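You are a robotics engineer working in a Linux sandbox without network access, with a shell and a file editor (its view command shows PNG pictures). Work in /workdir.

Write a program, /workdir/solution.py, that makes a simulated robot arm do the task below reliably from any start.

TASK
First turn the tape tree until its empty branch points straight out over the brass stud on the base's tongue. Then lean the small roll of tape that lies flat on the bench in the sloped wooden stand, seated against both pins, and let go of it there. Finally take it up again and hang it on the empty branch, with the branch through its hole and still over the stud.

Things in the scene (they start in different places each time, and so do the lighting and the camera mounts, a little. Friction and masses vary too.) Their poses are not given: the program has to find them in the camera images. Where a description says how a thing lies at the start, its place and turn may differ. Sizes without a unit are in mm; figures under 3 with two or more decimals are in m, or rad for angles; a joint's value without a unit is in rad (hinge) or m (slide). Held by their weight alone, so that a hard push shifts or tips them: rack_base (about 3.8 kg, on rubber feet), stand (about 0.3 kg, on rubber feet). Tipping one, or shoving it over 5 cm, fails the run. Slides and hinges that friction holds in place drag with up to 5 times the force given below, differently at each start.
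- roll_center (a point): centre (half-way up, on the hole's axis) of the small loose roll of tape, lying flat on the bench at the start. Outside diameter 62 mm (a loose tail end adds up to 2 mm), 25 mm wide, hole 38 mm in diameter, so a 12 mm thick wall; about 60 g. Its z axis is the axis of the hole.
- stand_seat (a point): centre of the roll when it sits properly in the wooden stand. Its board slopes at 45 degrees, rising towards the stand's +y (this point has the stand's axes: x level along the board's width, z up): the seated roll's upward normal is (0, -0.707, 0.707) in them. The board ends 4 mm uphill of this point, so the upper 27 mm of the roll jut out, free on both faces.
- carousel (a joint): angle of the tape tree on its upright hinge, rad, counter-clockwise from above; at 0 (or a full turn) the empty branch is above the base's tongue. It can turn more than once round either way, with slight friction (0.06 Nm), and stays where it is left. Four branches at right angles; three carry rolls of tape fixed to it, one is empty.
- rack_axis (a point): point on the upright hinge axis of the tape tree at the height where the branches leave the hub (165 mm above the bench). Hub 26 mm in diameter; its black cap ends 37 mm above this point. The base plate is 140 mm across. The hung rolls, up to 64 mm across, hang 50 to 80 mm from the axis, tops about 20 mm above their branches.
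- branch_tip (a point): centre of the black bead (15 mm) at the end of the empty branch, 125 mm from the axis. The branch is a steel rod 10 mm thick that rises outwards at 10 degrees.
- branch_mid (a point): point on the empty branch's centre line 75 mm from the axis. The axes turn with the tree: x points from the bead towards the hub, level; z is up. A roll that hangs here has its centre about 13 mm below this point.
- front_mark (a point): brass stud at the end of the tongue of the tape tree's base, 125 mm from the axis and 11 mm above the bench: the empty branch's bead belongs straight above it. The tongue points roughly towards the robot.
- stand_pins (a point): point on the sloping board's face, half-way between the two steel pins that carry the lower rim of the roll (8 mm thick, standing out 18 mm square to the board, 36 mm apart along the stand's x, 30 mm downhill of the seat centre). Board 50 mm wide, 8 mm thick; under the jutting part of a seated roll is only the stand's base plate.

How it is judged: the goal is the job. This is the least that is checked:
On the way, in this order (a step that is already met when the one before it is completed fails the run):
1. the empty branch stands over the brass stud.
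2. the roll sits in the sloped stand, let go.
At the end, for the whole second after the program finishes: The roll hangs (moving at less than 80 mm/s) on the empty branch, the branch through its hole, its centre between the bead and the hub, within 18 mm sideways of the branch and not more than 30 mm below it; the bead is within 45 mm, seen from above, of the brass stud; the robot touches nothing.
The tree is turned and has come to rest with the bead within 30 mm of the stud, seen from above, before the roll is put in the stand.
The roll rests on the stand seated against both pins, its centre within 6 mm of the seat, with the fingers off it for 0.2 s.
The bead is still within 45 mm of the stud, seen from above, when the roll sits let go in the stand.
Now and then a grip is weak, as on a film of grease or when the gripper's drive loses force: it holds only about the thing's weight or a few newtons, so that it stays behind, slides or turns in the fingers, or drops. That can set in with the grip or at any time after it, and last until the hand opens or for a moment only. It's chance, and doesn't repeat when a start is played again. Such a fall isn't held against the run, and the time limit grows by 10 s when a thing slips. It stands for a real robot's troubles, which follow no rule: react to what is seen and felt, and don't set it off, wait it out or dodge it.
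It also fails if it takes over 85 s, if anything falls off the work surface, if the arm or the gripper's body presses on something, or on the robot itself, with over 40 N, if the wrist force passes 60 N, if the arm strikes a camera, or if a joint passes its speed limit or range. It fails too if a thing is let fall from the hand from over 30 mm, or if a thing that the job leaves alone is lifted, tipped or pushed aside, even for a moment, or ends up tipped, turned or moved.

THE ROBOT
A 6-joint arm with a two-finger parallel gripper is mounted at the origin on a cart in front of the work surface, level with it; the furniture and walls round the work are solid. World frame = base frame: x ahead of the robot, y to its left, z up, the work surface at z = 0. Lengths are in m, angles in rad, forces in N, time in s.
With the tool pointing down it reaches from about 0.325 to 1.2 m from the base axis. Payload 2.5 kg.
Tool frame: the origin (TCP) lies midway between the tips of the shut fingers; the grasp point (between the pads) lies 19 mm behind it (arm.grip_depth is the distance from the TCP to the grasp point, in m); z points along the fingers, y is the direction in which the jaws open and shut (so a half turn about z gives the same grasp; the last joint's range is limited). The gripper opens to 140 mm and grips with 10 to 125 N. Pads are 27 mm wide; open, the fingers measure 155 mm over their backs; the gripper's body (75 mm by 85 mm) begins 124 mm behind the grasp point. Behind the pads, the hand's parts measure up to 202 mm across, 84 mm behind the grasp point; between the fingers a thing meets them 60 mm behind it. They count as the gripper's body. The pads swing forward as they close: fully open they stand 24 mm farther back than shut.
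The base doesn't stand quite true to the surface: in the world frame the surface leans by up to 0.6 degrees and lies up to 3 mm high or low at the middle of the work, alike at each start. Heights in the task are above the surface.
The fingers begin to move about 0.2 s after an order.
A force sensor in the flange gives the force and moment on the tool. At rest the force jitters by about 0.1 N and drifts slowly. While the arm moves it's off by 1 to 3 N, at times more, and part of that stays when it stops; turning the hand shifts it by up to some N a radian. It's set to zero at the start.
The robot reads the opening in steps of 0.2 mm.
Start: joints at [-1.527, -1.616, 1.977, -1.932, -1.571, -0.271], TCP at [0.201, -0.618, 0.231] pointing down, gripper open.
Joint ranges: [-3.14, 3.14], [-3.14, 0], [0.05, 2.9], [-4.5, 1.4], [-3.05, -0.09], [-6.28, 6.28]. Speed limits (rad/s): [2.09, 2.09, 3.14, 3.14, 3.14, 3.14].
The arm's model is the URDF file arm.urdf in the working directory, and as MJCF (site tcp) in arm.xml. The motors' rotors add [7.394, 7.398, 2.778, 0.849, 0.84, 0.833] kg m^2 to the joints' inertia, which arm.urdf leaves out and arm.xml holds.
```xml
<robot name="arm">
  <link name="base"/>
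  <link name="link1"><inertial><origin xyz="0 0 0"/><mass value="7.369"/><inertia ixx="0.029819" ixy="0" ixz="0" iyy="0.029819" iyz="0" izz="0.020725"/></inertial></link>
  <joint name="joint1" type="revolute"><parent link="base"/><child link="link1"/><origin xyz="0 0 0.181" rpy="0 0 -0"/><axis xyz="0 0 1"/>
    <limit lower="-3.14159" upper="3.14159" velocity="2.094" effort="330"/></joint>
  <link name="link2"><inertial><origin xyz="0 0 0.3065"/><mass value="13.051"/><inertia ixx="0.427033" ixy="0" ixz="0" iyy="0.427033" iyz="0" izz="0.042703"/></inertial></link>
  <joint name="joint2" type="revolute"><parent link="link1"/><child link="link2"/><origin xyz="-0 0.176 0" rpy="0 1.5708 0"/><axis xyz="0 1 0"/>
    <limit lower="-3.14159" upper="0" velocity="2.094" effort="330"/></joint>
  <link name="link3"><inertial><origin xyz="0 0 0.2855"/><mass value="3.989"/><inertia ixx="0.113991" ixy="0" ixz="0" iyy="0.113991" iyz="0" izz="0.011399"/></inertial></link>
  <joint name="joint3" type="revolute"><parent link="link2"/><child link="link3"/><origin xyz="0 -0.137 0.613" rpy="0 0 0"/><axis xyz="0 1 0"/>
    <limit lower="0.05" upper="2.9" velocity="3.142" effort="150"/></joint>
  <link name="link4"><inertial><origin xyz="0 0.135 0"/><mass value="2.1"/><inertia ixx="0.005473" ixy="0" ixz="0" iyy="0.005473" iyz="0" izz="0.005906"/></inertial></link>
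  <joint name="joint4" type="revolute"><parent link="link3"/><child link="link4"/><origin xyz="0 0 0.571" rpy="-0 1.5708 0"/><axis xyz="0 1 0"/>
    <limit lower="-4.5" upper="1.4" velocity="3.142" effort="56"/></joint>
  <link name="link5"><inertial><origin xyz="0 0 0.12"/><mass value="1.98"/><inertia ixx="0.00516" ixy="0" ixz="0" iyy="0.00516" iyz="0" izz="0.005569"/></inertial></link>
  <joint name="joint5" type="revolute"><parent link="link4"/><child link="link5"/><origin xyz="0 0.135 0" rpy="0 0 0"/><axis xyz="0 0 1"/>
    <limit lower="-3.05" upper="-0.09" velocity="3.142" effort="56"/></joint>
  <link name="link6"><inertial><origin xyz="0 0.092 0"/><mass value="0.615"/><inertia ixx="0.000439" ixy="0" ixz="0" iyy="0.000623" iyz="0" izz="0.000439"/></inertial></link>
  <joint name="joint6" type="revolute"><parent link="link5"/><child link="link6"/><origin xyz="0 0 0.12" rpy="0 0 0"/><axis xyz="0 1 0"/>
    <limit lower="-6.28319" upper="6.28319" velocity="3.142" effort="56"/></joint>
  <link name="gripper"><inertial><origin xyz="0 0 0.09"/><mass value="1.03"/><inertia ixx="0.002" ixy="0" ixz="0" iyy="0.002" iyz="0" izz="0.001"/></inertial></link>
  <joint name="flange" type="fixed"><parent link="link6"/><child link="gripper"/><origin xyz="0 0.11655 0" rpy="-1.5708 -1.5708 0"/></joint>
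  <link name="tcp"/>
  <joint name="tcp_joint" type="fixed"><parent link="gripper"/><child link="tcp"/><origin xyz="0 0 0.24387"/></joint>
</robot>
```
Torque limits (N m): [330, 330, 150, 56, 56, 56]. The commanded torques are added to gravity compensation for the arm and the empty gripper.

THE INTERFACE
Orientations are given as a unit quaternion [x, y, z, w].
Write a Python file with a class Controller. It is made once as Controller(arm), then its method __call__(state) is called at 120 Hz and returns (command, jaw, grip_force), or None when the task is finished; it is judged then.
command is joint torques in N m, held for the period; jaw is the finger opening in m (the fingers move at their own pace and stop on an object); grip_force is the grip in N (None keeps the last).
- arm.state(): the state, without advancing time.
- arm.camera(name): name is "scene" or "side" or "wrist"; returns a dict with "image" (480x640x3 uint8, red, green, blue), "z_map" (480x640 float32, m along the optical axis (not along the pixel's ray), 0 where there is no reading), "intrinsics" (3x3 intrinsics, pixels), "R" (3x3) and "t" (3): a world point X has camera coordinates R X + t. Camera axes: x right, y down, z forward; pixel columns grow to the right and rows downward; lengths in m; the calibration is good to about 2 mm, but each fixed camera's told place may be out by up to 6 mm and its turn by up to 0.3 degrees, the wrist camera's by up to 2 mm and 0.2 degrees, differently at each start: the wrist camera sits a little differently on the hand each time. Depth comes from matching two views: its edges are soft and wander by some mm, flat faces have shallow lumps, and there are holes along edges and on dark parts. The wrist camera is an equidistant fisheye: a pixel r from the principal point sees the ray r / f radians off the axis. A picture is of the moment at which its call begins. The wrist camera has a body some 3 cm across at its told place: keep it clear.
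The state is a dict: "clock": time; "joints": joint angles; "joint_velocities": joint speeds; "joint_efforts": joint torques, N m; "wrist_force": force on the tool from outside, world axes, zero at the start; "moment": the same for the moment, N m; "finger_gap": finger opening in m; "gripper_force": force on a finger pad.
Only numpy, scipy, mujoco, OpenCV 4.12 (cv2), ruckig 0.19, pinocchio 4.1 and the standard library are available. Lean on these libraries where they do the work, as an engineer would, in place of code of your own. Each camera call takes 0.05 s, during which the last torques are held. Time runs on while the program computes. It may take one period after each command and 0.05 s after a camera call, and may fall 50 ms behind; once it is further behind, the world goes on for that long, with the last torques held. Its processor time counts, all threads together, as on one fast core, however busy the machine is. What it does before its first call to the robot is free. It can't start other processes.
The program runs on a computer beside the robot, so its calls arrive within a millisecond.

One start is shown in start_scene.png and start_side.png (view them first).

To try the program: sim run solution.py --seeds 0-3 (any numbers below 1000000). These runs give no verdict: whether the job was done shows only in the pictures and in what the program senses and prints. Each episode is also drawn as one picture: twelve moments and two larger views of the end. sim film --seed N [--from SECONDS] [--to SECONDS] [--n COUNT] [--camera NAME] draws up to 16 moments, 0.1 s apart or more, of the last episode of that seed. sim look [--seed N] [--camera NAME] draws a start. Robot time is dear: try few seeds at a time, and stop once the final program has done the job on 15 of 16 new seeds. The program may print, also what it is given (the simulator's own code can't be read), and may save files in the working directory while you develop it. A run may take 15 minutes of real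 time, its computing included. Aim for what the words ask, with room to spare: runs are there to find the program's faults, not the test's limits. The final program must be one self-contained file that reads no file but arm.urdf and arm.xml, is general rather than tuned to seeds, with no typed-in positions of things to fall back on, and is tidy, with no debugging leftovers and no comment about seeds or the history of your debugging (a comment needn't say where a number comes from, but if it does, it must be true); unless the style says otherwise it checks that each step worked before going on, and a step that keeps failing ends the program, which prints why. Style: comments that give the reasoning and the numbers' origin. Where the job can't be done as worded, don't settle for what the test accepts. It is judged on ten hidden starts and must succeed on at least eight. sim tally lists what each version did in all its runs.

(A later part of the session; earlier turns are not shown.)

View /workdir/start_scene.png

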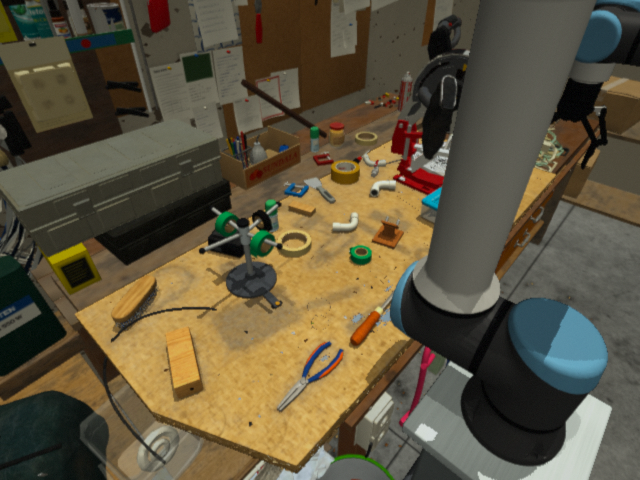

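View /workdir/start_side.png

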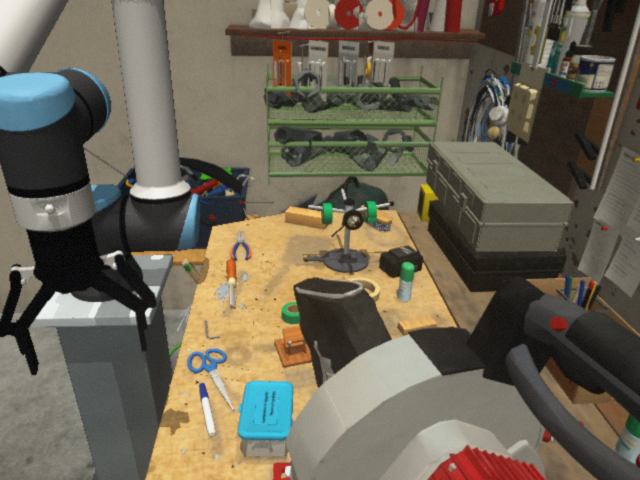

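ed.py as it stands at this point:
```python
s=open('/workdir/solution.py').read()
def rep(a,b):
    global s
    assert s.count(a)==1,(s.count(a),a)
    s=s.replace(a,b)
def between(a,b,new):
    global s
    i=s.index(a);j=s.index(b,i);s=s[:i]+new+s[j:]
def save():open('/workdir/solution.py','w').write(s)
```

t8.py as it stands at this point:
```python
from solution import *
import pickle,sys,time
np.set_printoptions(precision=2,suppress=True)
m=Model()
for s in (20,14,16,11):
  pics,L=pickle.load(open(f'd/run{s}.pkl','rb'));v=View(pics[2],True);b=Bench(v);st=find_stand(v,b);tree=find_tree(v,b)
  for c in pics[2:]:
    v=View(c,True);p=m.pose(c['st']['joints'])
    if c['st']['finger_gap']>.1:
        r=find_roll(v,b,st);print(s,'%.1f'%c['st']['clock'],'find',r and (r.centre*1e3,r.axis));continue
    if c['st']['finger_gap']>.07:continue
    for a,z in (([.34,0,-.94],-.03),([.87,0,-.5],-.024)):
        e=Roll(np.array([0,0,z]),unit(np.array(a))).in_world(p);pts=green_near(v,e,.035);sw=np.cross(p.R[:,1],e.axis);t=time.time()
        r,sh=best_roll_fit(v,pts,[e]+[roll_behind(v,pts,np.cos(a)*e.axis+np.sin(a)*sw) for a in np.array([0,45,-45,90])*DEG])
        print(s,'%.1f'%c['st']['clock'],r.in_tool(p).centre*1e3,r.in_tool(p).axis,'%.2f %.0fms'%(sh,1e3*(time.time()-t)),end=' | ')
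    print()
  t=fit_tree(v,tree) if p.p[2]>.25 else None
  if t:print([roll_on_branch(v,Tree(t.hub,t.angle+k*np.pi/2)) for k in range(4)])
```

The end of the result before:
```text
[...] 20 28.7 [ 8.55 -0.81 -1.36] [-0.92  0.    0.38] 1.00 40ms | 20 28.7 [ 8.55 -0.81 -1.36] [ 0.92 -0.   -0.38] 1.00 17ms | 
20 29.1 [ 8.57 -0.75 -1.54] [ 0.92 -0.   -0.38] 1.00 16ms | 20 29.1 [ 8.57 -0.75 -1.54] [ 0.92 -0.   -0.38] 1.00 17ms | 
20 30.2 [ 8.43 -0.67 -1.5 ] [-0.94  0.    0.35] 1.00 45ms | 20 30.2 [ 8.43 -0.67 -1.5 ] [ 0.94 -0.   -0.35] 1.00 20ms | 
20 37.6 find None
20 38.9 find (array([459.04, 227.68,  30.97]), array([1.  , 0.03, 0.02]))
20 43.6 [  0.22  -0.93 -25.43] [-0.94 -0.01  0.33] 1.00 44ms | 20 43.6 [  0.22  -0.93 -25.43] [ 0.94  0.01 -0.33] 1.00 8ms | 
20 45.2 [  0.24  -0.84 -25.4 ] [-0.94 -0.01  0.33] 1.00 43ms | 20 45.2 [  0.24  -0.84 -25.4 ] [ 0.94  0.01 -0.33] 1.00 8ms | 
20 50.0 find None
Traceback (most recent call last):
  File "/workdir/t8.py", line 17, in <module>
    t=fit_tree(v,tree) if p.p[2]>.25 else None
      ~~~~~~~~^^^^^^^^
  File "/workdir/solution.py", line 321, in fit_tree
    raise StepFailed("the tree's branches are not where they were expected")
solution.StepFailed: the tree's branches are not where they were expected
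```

```bash
cd /workdir; sed -i 's/t=fit_tree(v,tree) if/t=find_tree(v,b) if/; s/(20,14,16,11)/(14,16,11,15,18)/' t8.py; python3 t8.py | grep -v '|'; echo "drop 2 0.05 0.075 .064" > inj; ./go 20;  echo "drop 1 0.0 0.065 .064" > inj; ./go 21; rm inj
```

```text
14 2.2 find (array([581.57, -29.75,  11.  ]), array([ 0., -0.,  1.]))
14 3.4 find (array([581.73, -29.84,  11.11]), array([ 0., -0.,  1.]))
14 10.0 find (array([581.79, -29.64,  11.04]), array([ 0.01, -0.01,  1.  ]))
14 11.7 find (array([581.17, -28.37,  10.92]), array([ 0., -0.,  1.]))
14 28.5 find (array([388.85,  41.55,  11.86]), array([ 0.01, -0.  ,  1.  ]))
14 29.6 find (array([388.98,  41.3 ,  12.02]), array([ 0., -0.,  1.]))
14 32.0 find None
14 51.6 find None
[False, np.True_, np.True_, np.True_]
16 2.2 find (array([ 507.72, -158.75,   10.87]), array([ 0.01, -0.  ,  1.  ]))
16 3.5 find (array([ 507.5 , -159.  ,   10.37]), array([-0., -0.,  1.]))
16 9.3 find (array([ 507.43, -159.08,   10.37]), array([ 0.01, -0.01,  1.  ]))
16 11.3 find (array([ 505.75, -156.6 ,   11.52]), array([ 0.01, -0.  ,  1.  ]))
16 29.8 find None
[np.True_, np.True_, np.True_, False]
11 2.2 find (array([ 473.82, -183.3 ,    8.24]), array([-0.01, -0.01,  1.  ]))
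11 3.4 find (array([ 473.54, -184.19,    7.97]), array([0., 0., 1.]))
11 9.1 find (array([ 468.91, -185.41,   10.05]), array([0.01, 0.  , 1.  ]))
11 10.7 find (array([ 471.23, -182.08,    9.88]), array([ 0.01, -0.01,  1.  ]))
11 27.2 find (array([476.72, 146.53,  20.83]), array([-0.09, -0.  ,  1.  ]))
11 28.5 find (array([476.49, 145.45,  20.67]), array([-0.08, -0.01,  1.  ]))
11 40.7 find None
[np.True_, np.True_, np.True_, False]
15 2.2 find (array([416.27, -99.73,   9.69]), array([-0.01, -0.01,  1.  ]))
15 3.4 find (array([ 415.89, -100.5 ,   10.39]), array([0.  , 0.01, 1.  ]))
15 9.3 find (array([414.48, -94.4 ,  10.79]), array([ 0.01, -0.  ,  1.  ]))
15 10.9 find None
15 27.7 find (array([398.71, 194.5 ,  17.34]), array([0.22, 0.06, 0.97]))
15 28.9 find (array([397.61, 194.25,  17.75]), array([0.23, 0.05, 0.97]))
15 39.8 find None
[np.True_, np.True_, np.True_, False]
18 2.2 find (array([453.45, -32.03,  10.88]), array([0.  , 0.01, 1.  ]))
18 3.5 find (array([452.7 , -32.29,  11.12]), array([0., 0., 1.]))
18 9.2 find (array([452.8 , -32.85,  10.94]), array([ 0., -0.,  1.]))
18 11.2 find (array([451.96, -29.73,  12.  ]), array([ 0.01, -0.01,  1.  ]))
18 31.2 find None
18 32.5 find None
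18 33.2 find None
[np.True_, np.True_, np.True_, False]
seed 20: ran (37.25 s)
  peaks (forces smoothed over 0.04 s; joint_speed as a share of its limit): {'wrist_N': 7.17, 'joint_speed': 0.7}
  printed:
      3.5 s  finding the things: done
     10.3 s  bead 1.2 mm from the stud
     10.3 s  turning the tree: done
     13.8 s  grip tilt 20 back [-0.16  0.29  0.94] roll [ 0.4719 -0.1553  0.0113] [-0.   -0.01  1.  ]
     16.1 s  held [-0.0028 -0.0005 -0.0071] [ 0.34 -0.   -0.94] gap 0.0593
     19.8 s  release F [1.2 1.  2.4]
     21.2 s    in stand axes [0.1 0.3 0.6] [0.   0.13 0.99]
     21.2 s  roll 0.7 mm and 0 deg from the seat
     21.2 s  seating the roll: done
     22.6 s    in stand axes [ 0.1  0.6 -0.4] [0.01 0.13 0.99]
     22.6 s  grip tilt 23 back [-0.04  0.38  0.92] roll [ 0.4663 -0.3477  0.0718] [ 0.08 -0.6   0.79]
     24.9 s  held [-0.0002 -0.0007 -0.0242] [ 0.87  0.   -0.5 ] gap 0.0602
     27.3 s  INJECT at [0.436 0.141 0.174]
     28.1 s  the roll touched something on the way in
     33.7 s  release F [ 4.2 -4.9  2.7]
     36.0 s  bead 1.2 mm from the stud
     36.0 s  hanging the roll: done
    /workdir/d/r_88a2b95d.pkl
    gaps [] maxerr [0.0006 0.0004 0.0006 0.0015 0.001  0.0014]
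seed 20 drawn, picture: /workdir/pics/film_45_20.png
1 run
seed 21: ran (42.73 s)
  peaks (forces smoothed over 0.04 s; joint_speed as a share of its limit): {'wrist_N': 10.66, 'joint_speed': 0.7}
  printed:
      3.5 s  finding the things: done
      9.0 s  bead 0.6 mm from the stud
      9.0 s  turning the tree: done
     12.5 s  grip tilt 10 back [-0.05  0.16  0.99] roll [ 0.5374 -0.1098  0.0106] [ 0.01 -0.    1.  ]
     14.8 s  weak grip at 1 N: the roll slid 8 mm and turned 0 deg
     14.9 s  held [-0.0025 -0.0005 -0.0022] [ 0.18 -0.   -0.98] gap 0.0616
     14.9 s  release F [ 0.1 -0.2 -0.1]
     16.2 s  grip tilt 10 back [-0.05  0.16  0.99] roll [ 0.5372 -0.1084  0.0107] [ 0.01 -0.    1.  ]
     18.6 s  weak grip at 2 N: the roll slid 8 mm and turned 0 deg
     18.7 s  held [-0.0024 -0.0005 -0.0021] [ 0.18 -0.   -0.98] gap 0.0616
     18.7 s  release F [ 0.5 -0.3 -0.3]
     20.0 s  grip tilt 10 back [-0.05  0.17  0.98] roll [ 0.5372 -0.1071  0.0106] [0. 0. 1.]
     22.2 s  held [-0.0014 -0.0002 -0.0092] [ 0.18 -0.   -0.98] gap 0.0593
     24.2 s  INJECT at [ 0.449 -0.235  0.102]
     24.7 s  the roll touched something on the way in
     28.4 s  release F [1.5 0.  0.6]
     29.7 s    in stand axes [ 0.2 -0.3  0.5] [-0.    0.14  0.99]
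     29.7 s  roll 0.6 mm and 1 deg from the seat
     29.7 s  seating the roll: done
     31.5 s    in stand axes [0.2 0.2 0.5] [0.   0.14 0.99]
     31.5 s  grip tilt 23 back [0.17 0.35 0.92] roll [ 0.4482 -0.2385  0.0716] [-0.26 -0.54  0.8 ]
     33.7 s  held [-0.0006 -0.0007 -0.0242] [ 0.87  0.   -0.5 ] gap 0.0599
     39.3 s  release F [ 0.3 -1.6  1.8]
     41.4 s  bead 0.6 mm from the stud
     41.4 s  hanging the roll: done
    /workdir/d/r_e8be0aea.pkl
    gaps [] maxerr [0.0006 0.0004 0.0009 0.0012 0.0007 0.0015]
seed 21 drawn, picture: /workdir/pics/film_46_21.png
1 run
```

```bash
cd /workdir; awk 'length>110{print FILENAME":"FNR": "length}' solution.py; python3 - <<'E'
import ast,re
s=open('/workdir/solution.py').read();t=ast.parse(s)
names=[n.name for n in ast.walk(t) if isinstance(n,(ast.FunctionDef,ast.ClassDef))]+re.findall(r'\b[A-Z][A-Z_]{2,}\b',s)
print([n for n in set(names) if len(re.findall(r'\b'+n+r'\b',s))<2])
E
sed -n 1,62p solution.py; sed -n '/    def travel/,/    def job/p' solution.py
```

```text
['MORPH_GRADIENT', 'BORDER_CONSTANT', 'PID', 'Controller', '__call__']
"""Turn the tape tree, lean the loose roll in the stand, then hang it on the empty branch.

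The tree is turned with the empty branch caged, not clamped, between the fingers, so an error in
the measured hinge axis cannot load the base. The roll is always held across its outside diameter:
that leaves the hole free, keeps the fingers beside the stand's narrower board, and lets the hand
lean at any angle about the jaw axis. The stand is where that lean is changed, from one that suits
a roll lying flat to one that suits a hanging roll.

Everything is measured with the wrist camera, the held roll too, so that the camera's mounting
error largely cancels between the roll and its target. The steps are generators that yield once
per control period. Units are m, rad, N and s.
"""
from contextlib import suppress
from dataclasses import dataclass
from functools import lru_cache

import cv2
import mujoco
import numpy as np
import ruckig
from scipy.interpolate import BPoly, CubicSpline
from scipy.optimize import least_squares
from scipy.spatial.transform import Rotation

cv2.setNumThreads(1)  # processor time is charged for all threads together

UP = np.array([0.0, 0.0, 1.0])
DEG = np.pi / 180

# Sizes from the task description.
ROLL_RADIUS, ROLL_HALF_WIDTH, HOLE_RADIUS = 0.031, 0.0125, 0.019
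HUB_HEIGHT, BRANCH_LENGTH, BRANCH_RISE, ROD_RADIUS = 0.165, 0.125, 10 * DEG, 0.005
HANG_RADIUS = 0.075
PIN_HALF_SPACING, PIN_LENGTH, PINS_TO_SEAT = 0.018, 0.018, 0.030
PAD_HALF_WIDTH, FULLY_OPEN = 0.0135, 0.140

# Measured in wrist camera pictures.
BOARD_CENTRE_UPHILL = 0.018  # from the pins to the middle of the board's free face
SEAT_TILT = 7 * DEG  # the stand's post juts through the board and lifts the roll's lower rim

# The part of the bench that is searched, as (x, y) corners, and the hand's post above it. From
# there the camera, turned towards the robot, sees all of it past the open fingers.
WORK_AREA = np.array([[0.25, -0.60], [0.97, 0.56]])
SURVEY_POINT = np.array([0.62, -0.08, 0.43])
SEARCH_SHIFTS = np.array([[0, 0.4, 0], [0.22, 0.1, 0], [0, -0.22, 0]])  # to see behind things
TALL = 0.24  # above the tree; what is higher is mapped by the fixed cameras instead

ROLL_OPENING = 0.086  # 12 mm of room on each side of the roll
GRIP_GAPS = (0.056, 0.066)  # fingers on the diameter; a firm grip reads about 60 mm
GRIP_OPENING = 0.051  # little travel past the roll, so that one that slips is not squirted away
GRIP_FORCE = 40.0
STANDOFF = 0.09  # from here the camera sees the whole roll between the fingers
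MAX_TILT = 50 * DEG  # of the hand from upright; keeps wrist and camera well above the bench
ATTEMPTS = 5


class StepFailed(Exception):
    """A step did not work; the message says why."""


# ---------------------------------------------------------------------------------------------
# Geometry
    def travel(self, target, spin=0.0):
        """Free move on a Bezier curve in joint space, bowed up or towards the robot as needed."""
        goal = self.model.reach(target, self.q, spin)
        if goal is None:
            raise StepFailed("a pose is out of reach")
        gap = 2 * ROLL_RADIUS if self.held else max(self.jaw, self.state["finger_gap"])
        start, routes = self.pose, []
        for rise, pull, back, share in self.BOWS:
            inner = []
            for pose, q, scale in ((start, self.q, share), (target, goal, 1)):
                bow = rise * UP - pull * unit(pose.p * [1, 1, 0]) - back * pose.R[:, 2]
                inner.append(self.model.solve(pose.moved(scale * bow), q))
            if inner[0] is None or inner[1] is None:
                continue
            # The inner control points also go a third of the way, unless the bow is a steep one.
            third = (goal - self.q) / 3 if rise + back < 0.2 else 0.0
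            points = np.array([self.q, inner[0] + third, inner[1] - third, goal])
            path = BPoly(points[:, None], [0, 1])
            # Checked every 0.03 rad of the arm or 0.15 rad of the wrist, some 15 mm at the fingers.
            count = 5 + int((np.abs(np.diff(points, axis=0)).sum(axis=0) / np.repeat([0.03, 0.15], 3)).max())
            cost = 0.0
            for index, q in enumerate(path(np.linspace(0, 1, count + 2)[1:-1])):
                cost = max(cost, crowding(self.model, q, gap, self.obstacles, self.held))
                # The bench is not among the obstacles; at 45 mm even a held roll is above it.
                if self.model.pose(q).p[2] < min(0.045, start.p[2]):
                    cost = np.inf
                if cost == np.inf:
                    break
                if index % 5 == 0:
                    yield
            routes.append((cost + 2 * (rise + back) + pull, path))
            if cost < 0.15:
                break
        cost, path = min(routes, key=lambda route: route[0], default=(np.inf, None))
        if cost == np.inf:
            raise StepFailed("no clear way for the hand")
        # Turning the hand alone shifts the force reading by several newtons.
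        if not (yield from self.follow(path, 0.5 if self.held else 0.7, 20.0)):
            raise StepFailed("the hand ran into something")

    def set_jaw(self, opening):
        """Order an opening and wait until the fingers have arrived or stopped on something."""
        self.jaw = opening
        yield from self.wait(0.3)
        for _ in range(15):
            gap = self.state["finger_gap"]
            yield from self.wait(0.08)
            if abs(self.state["finger_gap"] - gap) < 0.0005:
                break

    def pose_cost(self, poses, gap):
        """How crowded and how far away a short run of tool poses is."""
        q = self.model.reach(poses[0], self.q)
        if q is None:
            return np.inf
        cost = 0.03 * abs(q[5] - self.q[5])
        for pose in poses:
            q = self.model.solve(pose, q)
            if q is None:
                return np.inf
            cost += crowding(self.model, q, gap, self.obstacles)
            if cost == np.inf:
                break
        return cost

    # ----- Looking

    def look(self):
        yield from self.wait(0.1)
        yield from self.coast()
        view = View(self.arm.camera("wrist"), wrist=True)
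        yield
        yield from self.coast()
        return view

    def note_tall_things(self):
        """Map what stands higher than the tree, such as the saw, which the wrist camera misses.

        At the start the arm is folded away to the side, all of it short of x = 0.38.
        """
        for name in ("scene", "side"):
            yield from self.coast()
            view = View(self.arm.camera(name), wrist=False)
            points = view.points[view.solid & (view.points[..., 2] > TALL - 0.01)]
            points = points[(np.abs(points[:, 0] - 0.79) < 0.41) & (np.abs(points[:, 1] + 0.2) < 0.7)]
            self.tall = self.obstacles = np.vstack([self.tall, voxels(points, 0.02, 4)])

    def survey(self, shift=0.0):
        """Look down over the work area and note the clutter; return the view."""
        self.jaw = FULLY_OPEN
        yield from self.travel(Pose.leaning(SURVEY_POINT + shift, np.pi))
        view = yield from self.look()
        if not np.any(shift):
            self.bench, self.clutter = Bench(view), np.zeros((0, 3))
        self.note_clutter(view)
        yield from self.coast()
        return view

    def note_clutter(self, view):
        height = self.bench.height(view.points)
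        points = view.points[view.solid & (height > 0.006) & (height < TALL)]
        points = points[(points[:, 0] > WORK_AREA[0, 0]) & (np.abs(points[:, 1]) < 0.7)]
        self.clutter = voxels(np.vstack([self.clutter, voxels(points, 0.007, 2)]), 0.007, 1)

    def update_obstacles(self):
        """Clutter as seen, but the tree as it stands now and without the loose roll."""
        points = self.clutter
        keep = (np.linalg.norm((points - self.tree.hub)[:, :2], axis=1) > 0.15) | (points[:, 2] < 0.11)
        if self.roll is not None:
            keep &= self.roll.distance(points) > 0.008
        self.clutter = points[keep]
        self.obstacles = np.vstack([self.tall, self.clutter, self.tree.outline()])

    def look_at_tree(self, yaw):
        """Measure the tree from above, the camera 60 mm off its axis on the side of yaw."""
        self.jaw = FULLY_OPEN
        yield from self.travel(Pose.leaning(self.tree.hub - 0.016 * heading(yaw) + 0.1 * UP, yaw))
        view = yield from self.look()
        self.tree = fit_tree(view, self.tree)
        self.update_obstacles()
        return view

    def look_at_stand(self):
        """Measure the stand from its pins' side, as the hand will stand when it places the roll."""
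        self.jaw = FULLY_OPEN
        poses = [Pose.leaning(self.stand.seat.centre, self.stand.yaw + np.pi, lean * DEG).backed(0.06)
                 for lean in (15, 5, -5, -15)]
        yield from self.travel(min(poses, key=lambda pose: self.pose_cost([pose], FULLY_OPEN)
                                   + 0.3 * pose.R[2, 0]))
        self.stand = fit_stand((yield from self.look()), self.stand)

    def look_at_roll(self, expected):
        """Measure the roll from close by; it may have slid, or turned about the jaw axis."""
        view = yield from self.look()
        points = green_near(view, expected, 0.035)
        if len(points) < 100:
            raise StepFailed("the roll is not where it was expected")
        sideways = unit(np.cross(self.pose.R[:, 1], expected.axis))
        guesses = [roll_behind(view, points, np.cos(a) * expected.axis + np.sin(a) * sideways)
                   for a in np.array([0, 45, -45, 90]) * DEG]
        roll, share = best_roll_fit(view, points, [expected, *guesses])
        if share < 0.8:
            raise StepFailed("cannot make out how the roll lies")
        return Roll(roll.centre, roll.axis * np.copysign(1, roll.axis @ expected.axis))

    def look_in_hand(self):
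        """Measure the held roll, and return how far it has shifted and turned since last time."""
        before = self.held
        held = (yield from self.look_at_roll(before.in_world(self.pose))).in_tool(self.pose)
        if not self.holding() or abs(held.centre[1]) > 0.008:
            raise StepFailed("the roll is not between the fingers")
        # Flat pads keep the roll's axis square to the jaw axis.
        self.held = Roll(held.centre, unit(held.axis * [1, 0, 1]))
        return self.held.misfit(before)

    # ----- The steps

    def job(self):
```

```bash
cd /workdir; python3 - <<'E'
from ed import *
rep("sees all of it past","sees most of it past")
rep('''Everything is measured with the wrist camera, the held roll too, so that the camera's mounting
error largely cancels between the roll and its target. The steps are generators that yield once
per control period. Units are m, rad, N and s.''','''Tree, stand and roll are measured with the wrist camera, the held roll too, so that the camera's
mounting error largely cancels between the roll and its target. The steps are generators that
yield once per control period. Units are m, rad, N and s.''')
rep("# Checked every 0.03 rad of the arm or 0.15 rad of the wrist, some 15 mm at the fingers.","# Checked about every 0.03 rad of the long links' joints or 0.15 rad of the wrist's.")
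rep("# Sizes from the task description.\n","# Sizes from the task description.\n")
save()
E
sim run solution.py --seeds 1000-1007
```

```text
seed 1000: ran (33.97 s)
  peaks (forces smoothed over 0.04 s; joint_speed as a share of its limit): {'wrist_N': 6.94, 'joint_speed': 0.7}
  printed:
      3.6 s  finding the things: done
      9.8 s  bead 1.2 mm from the stud
      9.8 s  turning the tree: done
     20.4 s  roll 1.0 mm and 1 deg from the seat
     20.4 s  seating the roll: done
     32.7 s  bead 1.3 mm from the stud
     32.7 s  hanging the roll: done
seed 1001: ran (33.62 s)
  peaks (forces smoothed over 0.04 s; joint_speed as a share of its limit): {'wrist_N': 12.56, 'joint_speed': 0.7}
  printed:
      3.4 s  finding the things: done
      9.8 s  bead 0.2 mm from the stud
      9.8 s  turning the tree: done
     20.7 s  roll 0.8 mm and 1 deg from the seat
     20.7 s  seating the roll: done
     32.3 s  bead 0.1 mm from the stud
     32.3 s  hanging the roll: done
seed 1002: ran (35.83 s)
  peaks (forces smoothed over 0.04 s; joint_speed as a share of its limit): {'wrist_N': 8.12, 'joint_speed': 0.7}
  printed:
      3.5 s  finding the things: done
     12.0 s  bead 0.6 mm from the stud
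     12.0 s  turning the tree: done
     22.6 s  roll 0.9 mm and 0 deg from the seat
     22.6 s  seating the roll: done
     34.5 s  bead 0.6 mm from the stud
     34.5 s  hanging the roll: done
seed 1003: ran (34.43 s)
  peaks (forces smoothed over 0.04 s; joint_speed as a share of its limit): {'wrist_N': 11.42, 'joint_speed': 0.7}
  printed:
      3.5 s  finding the things: done
     10.3 s  bead 1.3 mm from the stud
     10.3 s  turning the tree: done
     21.4 s  roll 0.5 mm and 1 deg from the seat
     21.4 s  seating the roll: done
     33.1 s  bead 1.4 mm from the stud
     33.1 s  hanging the roll: done
seed 1004: ran (33.12 s)
  peaks (forces smoothed over 0.04 s; joint_speed as a share of its limit): {'wrist_N': 8.05, 'joint_speed': 0.7}
  printed:
      3.6 s  finding the things: done
      9.2 s  bead 0.5 mm from the stud
      9.2 s  turning the tree: done
     20.1 s  roll 0.7 mm and 1 deg from the seat
     20.1 s  seating the roll: done
     31.8 s  bead 0.6 mm from the stud
     31.8 s  hanging the roll: done
seed 1005: ran (43.74 s)
  peaks (forces smoothed over 0.04 s; joint_speed as a share of its limit): {'wrist_N': 10.48, 'joint_speed': 0.7}
  printed:
      3.5 s  finding the things: done
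     10.4 s  bead 0.4 mm from the stud
     10.4 s  turning the tree: done
     16.3 s  seating the roll: the roll slipped out of the fingers
     30.8 s  roll 0.5 mm and 1 deg from the seat
     30.8 s  seating the roll: done
     42.4 s  bead 0.4 mm from the stud
     42.4 s  hanging the roll: done
seed 1006: ran (33.9 s)
  peaks (forces smoothed over 0.04 s; joint_speed as a share of its limit): {'wrist_N': 8.38, 'joint_speed': 0.7}
  printed:
      3.5 s  finding the things: done
      9.2 s  bead 1.8 mm from the stud
      9.2 s  turning the tree: done
     20.6 s  roll 0.4 mm and 1 deg from the seat
     20.6 s  seating the roll: done
     32.6 s  bead 1.9 mm from the stud
     32.6 s  hanging the roll: done
seed 1007: ran (34.73 s)
  peaks (forces smoothed over 0.04 s; joint_speed as a share of its limit): {'wrist_N': 12.27, 'joint_speed': 0.7}
  printed:
      3.5 s  finding the things: done
      9.9 s  bead 2.3 mm from the stud
      9.9 s  turning the tree: done
     21.5 s  roll 0.5 mm and 1 deg from the seat
     21.5 s  seating the roll: done
     33.4 s  bead 2.1 mm from the stud
     33.4 s  hanging the roll: done
seed 1000 drawn, picture: /workdir/pics/film_54_1000.png
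seed 1001 drawn, picture: /workdir/pics/film_54_1001.png
seed 1002 drawn, picture: /workdir/pics/film_54_1002.png
seed 1003 drawn, picture: /workdir/pics/film_54_1003.png
seed 1004 drawn, picture: /workdir/pics/film_54_1004.png
seed 1005 drawn, picture: /workdir/pics/film_54_1005.png
seed 1006 drawn, picture: /workdir/pics/film_54_1006.png
seed 1007 drawn, picture: /workdir/pics/film_54_1007.png
8 run
```

```bash
cd /workdir; sim run solution.py --seeds 1008-1015; python3 -c "
import cv2,glob,numpy as np
o=[]
for s in range(1000,1016):
    i=cv2.imread(glob.glob(f'pics/film_*_{s}.png')[0]);a=i[740:1020,130:450];b=cv2.resize(i[810:980,810:980],(280,280),interpolation=cv2.INTER_CUBIC);t=np.hstack([a,b[:,50:230]]);cv2.putText(t,str(s),(3,20),0,.7,(0,255,255),2);o.append(t)
cv2.imwrite('m.png',np.vstack([np.hstack(o[i:i+4]) for i in range(0,16,4)]))"; sim film --seed 1005 --from 15 --to 24 --n 12
```

View /workdir/m.png

```text
seed 1008: ran (35.89 s)
  peaks (forces smoothed over 0.04 s; joint_speed as a share of its limit): {'wrist_N': 7.9, 'joint_speed': 0.7}
  printed:
      3.6 s  finding the things: done
     12.5 s  bead 2.5 mm from the stud
     12.5 s  turning the tree: done
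     22.9 s  roll 0.6 mm and 1 deg from the seat
     22.9 s  seating the roll: done
     34.6 s  bead 2.2 mm from the stud
     34.6 s  hanging the roll: done
seed 1009: ran (35.67 s)
  peaks (forces smoothed over 0.04 s; joint_speed as a share of its limit): {'wrist_N': 8.31, 'joint_speed': 0.7}
  printed:
      3.4 s  finding the things: done
     10.0 s  bead 2.1 mm from the stud
     10.0 s  turning the tree: done
     22.3 s  roll 0.8 mm and 0 deg from the seat
     22.3 s  seating the roll: done
     34.4 s  bead 2.2 mm from the stud
     34.4 s  hanging the roll: done
seed 1010: ran (33.33 s)
  peaks (forces smoothed over 0.04 s; joint_speed as a share of its limit): {'wrist_N': 12.82, 'joint_speed': 0.7}
  printed:
      3.5 s  finding the things: done
      9.2 s  bead 0.3 mm from the stud
      9.2 s  turning the tree: done
     20.3 s  roll 0.4 mm and 1 deg from the seat
     20.3 s  seating the roll: done
     32.0 s  bead 0.4 mm from the stud
     32.0 s  hanging the roll: done
seed 1011: ran (36.7 s)
  peaks (forces smoothed over 0.04 s; joint_speed as a share of its limit): {'wrist_N': 8.28, 'joint_speed': 0.7}
  printed:
      3.5 s  finding the things: done
     12.5 s  bead 0.3 mm from the stud
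     12.5 s  turning the tree: done
     22.9 s  roll 1.1 mm and 0 deg from the seat
     22.9 s  seating the roll: done
     35.4 s  bead 0.3 mm from the stud
     35.4 s  hanging the roll: done
seed 1012: ran (35.37 s)
  peaks (forces smoothed over 0.04 s; joint_speed as a share of its limit): {'wrist_N': 7.17, 'joint_speed': 0.7}
  printed:
      3.6 s  finding the things: done
     12.0 s  bead 3.4 mm from the stud
     12.0 s  turning the tree: done
     22.4 s  roll 1.1 mm and 1 deg from the seat
     22.4 s  seating the roll: done
     34.1 s  bead 3.3 mm from the stud
     34.1 s  hanging the roll: done
seed 1013: ran (32.98 s)
  peaks (forces smoothed over 0.04 s; joint_speed as a share of its limit): {'wrist_N': 10.02, 'joint_speed': 0.7}
  printed:
      3.5 s  finding the things: done
      8.9 s  bead 2.3 mm from the stud
      8.9 s  turning the tree: done
     19.9 s  roll 0.8 mm and 1 deg from the seat
     19.9 s  seating the roll: done
     31.7 s  bead 2.4 mm from the stud
     31.7 s  hanging the roll: done
seed 1014: ran (35.33 s)
  peaks (forces smoothed over 0.04 s; joint_speed as a share of its limit): {'wrist_N': 7.96, 'joint_speed': 0.7}
  printed:
      3.5 s  finding the things: done
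     11.9 s  bead 1.9 mm from the stud
     11.9 s  turning the tree: done
     22.4 s  roll 0.7 mm and 0 deg from the seat
     22.4 s  seating the roll: done
     34.0 s  bead 1.7 mm from the stud
     34.0 s  hanging the roll: done
seed 1015: ran (40.71 s)
  peaks (forces smoothed over 0.04 s; joint_speed as a share of its limit): {'wrist_N': 7.12, 'joint_speed': 0.7}
  printed:
      3.6 s  finding the things: done
      9.4 s  bead 0.9 mm from the stud
      9.4 s  turning the tree: done
     10.8 s  seating the roll: cannot see both of the stand's pins
     26.7 s  roll 0.6 mm and 1 deg from the seat
     26.7 s  seating the roll: done
     39.4 s  bead 0.8 mm from the stud
     39.4 s  hanging the roll: done
seed 1008 drawn, picture: /workdir/pics/film_62_1008.png
seed 1009 drawn, picture: /workdir/pics/film_62_1009.png
seed 1010 drawn, picture: /workdir/pics/film_62_1010.png
seed 1011 drawn, picture: /workdir/pics/film_62_1011.png
seed 1012 drawn, picture: /workdir/pics/film_62_1012.png
seed 1013 drawn, picture: /workdir/pics/film_62_1013.png
seed 1014 drawn, picture: /workdir/pics/film_62_1014.png
seed 1015 drawn, picture: /workdir/pics/film_62_1015.png
8 run
picture: /workdir/pics/part_5_1005.png
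```

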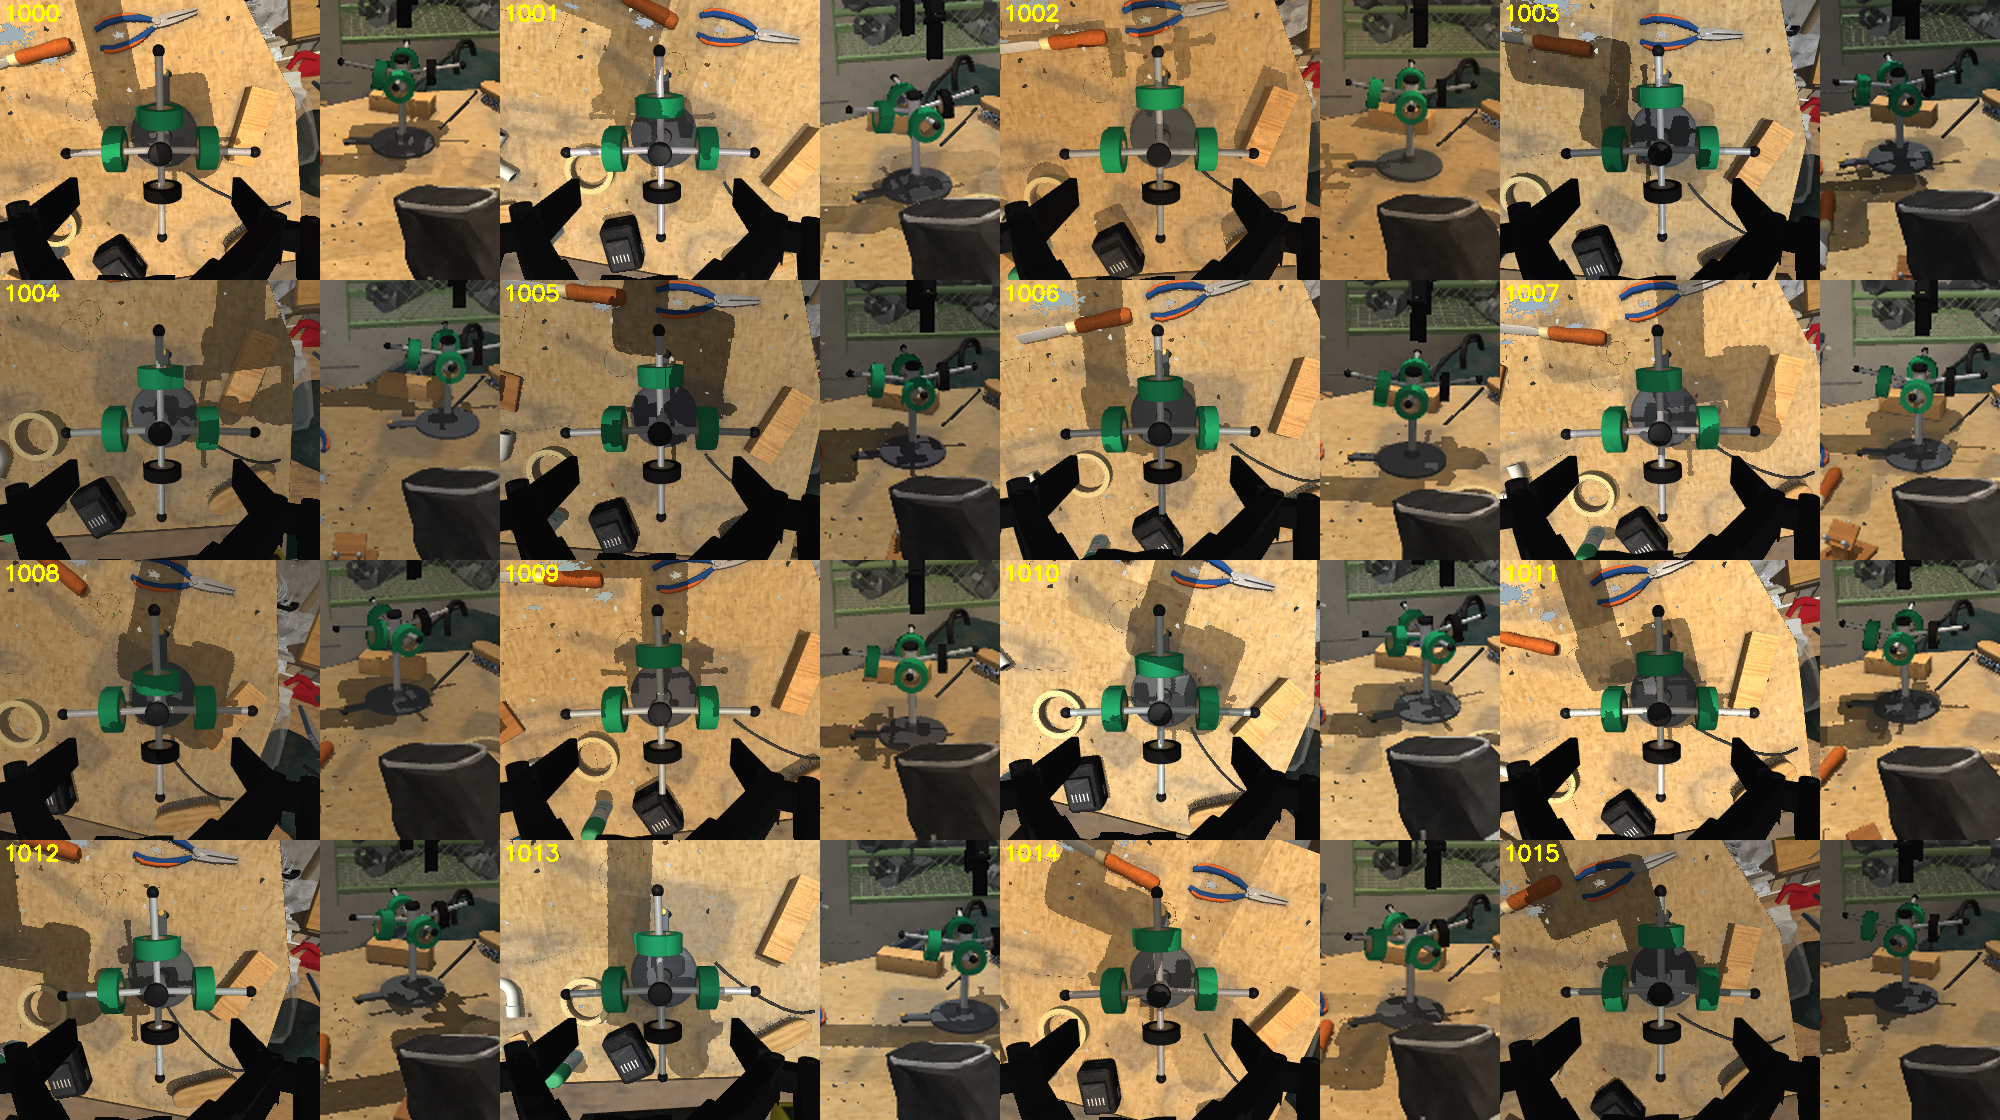

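View /workdir/pics/part_5_1005.png

```bash
cd /workdir; sim film --seed 1015 --from 10.7 --to 17.3 --n 12 --camera wrist; sim tally solution.py | tail -8; cp pics/part_6_1015.png m2.png
```

View /workdir/m2.png

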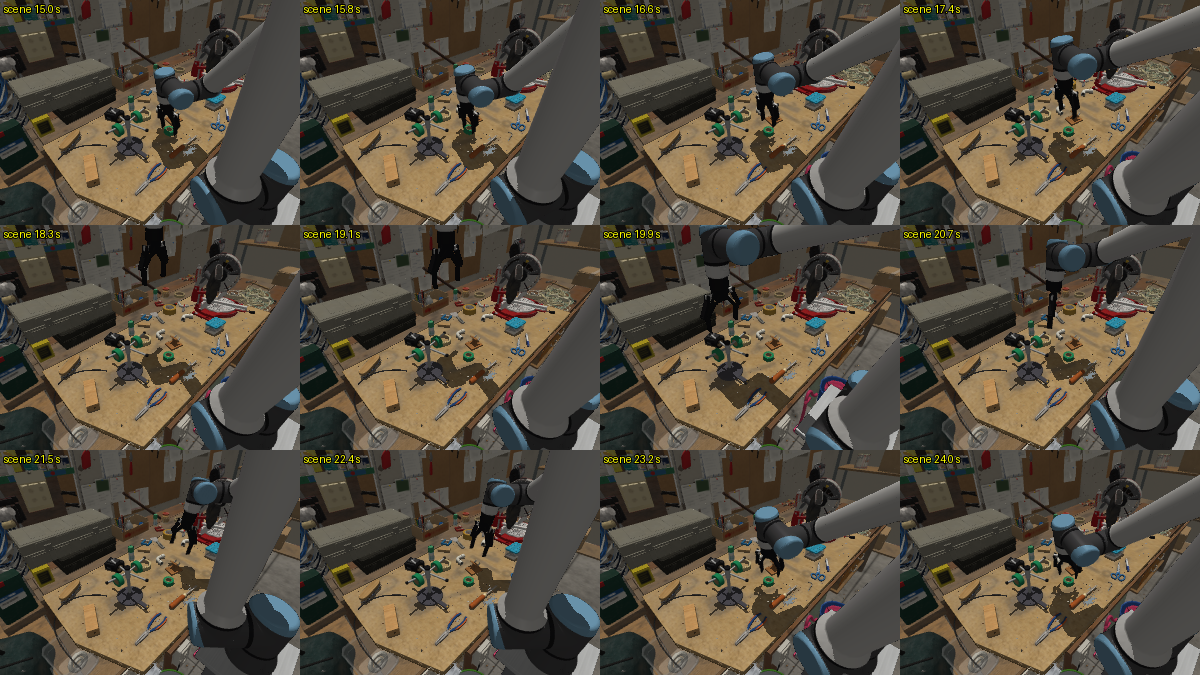

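```text
picture: /workdir/pics/part_6_1015.png
version 7, dev.py: 6 runs, on seeds 2-7; peak wrist force 9 N, highest fall 0 mm, largest shift of a thing to be left alone 3 mm
version 8, dev.py: 2 runs, on seeds 8-9; peak wrist force 8 N, highest fall 132 mm, largest shift of a thing to be left alone 93 mm
version 9, dev.py: 4 runs, on seeds 10-13; peak wrist force 24 N, highest fall 233 mm, largest shift of a thing to be left alone 3 mm
version 10, dev.py: 4 runs, on seeds 14-17; peak wrist force 22 N, highest fall 123 mm, largest shift of a thing to be left alone 20 mm
version 11, dev.py: 4 runs, on seeds 14,16,18-19; peak wrist force 11 N, highest fall 134 mm, largest shift of a thing to be left alone 15 mm
version 12, dev.py: 3 runs, on seeds 16,20-21; peak wrist force 62 N, highest fall 12 mm, largest shift of a thing to be left alone 3 mm
version 13, dev.py: 2 runs, on seeds 20-21; peak wrist force 11 N, highest fall 9 mm, largest shift of a thing to be left alone 3 mm
version 14, solution.py as it stands: 16 runs, on seeds 1000-1015; peak wrist force 13 N, highest fall 8 mm, largest shift of a thing to be left alone 3 mm
```

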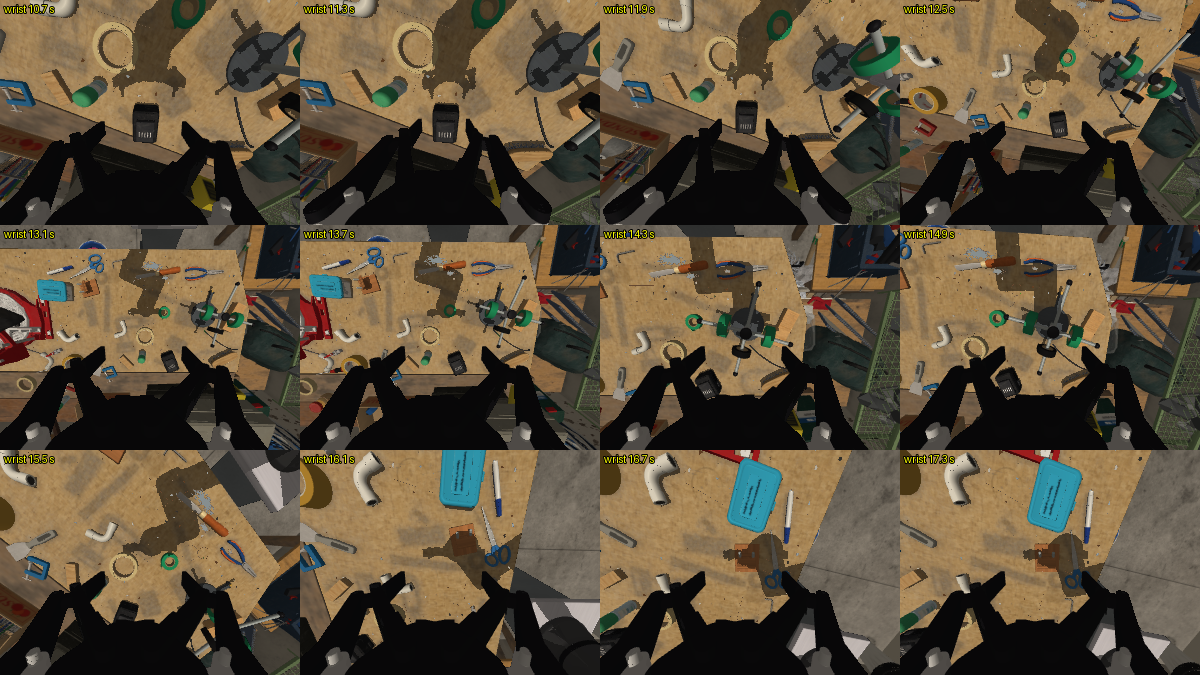

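```bash
cd /workdir; sim tally | head -7; rm -f dev.py t?.py m*.png log0 inj; ls
```

```text
versions 1-2: 13 runs
version 3, probe1.py: 2 runs, on seeds 0-1; peak wrist force 0 N, highest fall 0 mm, largest shift of a thing to be left alone 0 mm
version 4, probe1.py: 2 runs, on seeds 0-1; peak wrist force 2 N, highest fall 0 mm, largest shift of a thing to be left alone 3 mm
version 5, dev.py: 2 runs, on seeds 0-1; peak wrist force 3 N, highest fall 0 mm, largest shift of a thing to be left alone 3 mm
version 6, dev.py: 2 runs, on seeds 0-1; peak wrist force 6 N, highest fall 1 mm, largest shift of a thing to be left alone 3 mm
version 7, dev.py: 6 runs, on seeds 2-7; peak wrist force 9 N, highest fall 0 mm, largest shift of a thing to be left alone 3 mm
version 8, dev.py: 2 runs, on seeds 8-9; peak wrist force 8 N, highest fall 132 mm, largest shift of a thing to be left alone 93 mm
arm.urdf
arm.xml
d
devtail.py
ed.py
go
lg.py
pics
probe0.py
probe1.py
show.py
solution.py
start_scene.png
start_side.png
ut.py
```

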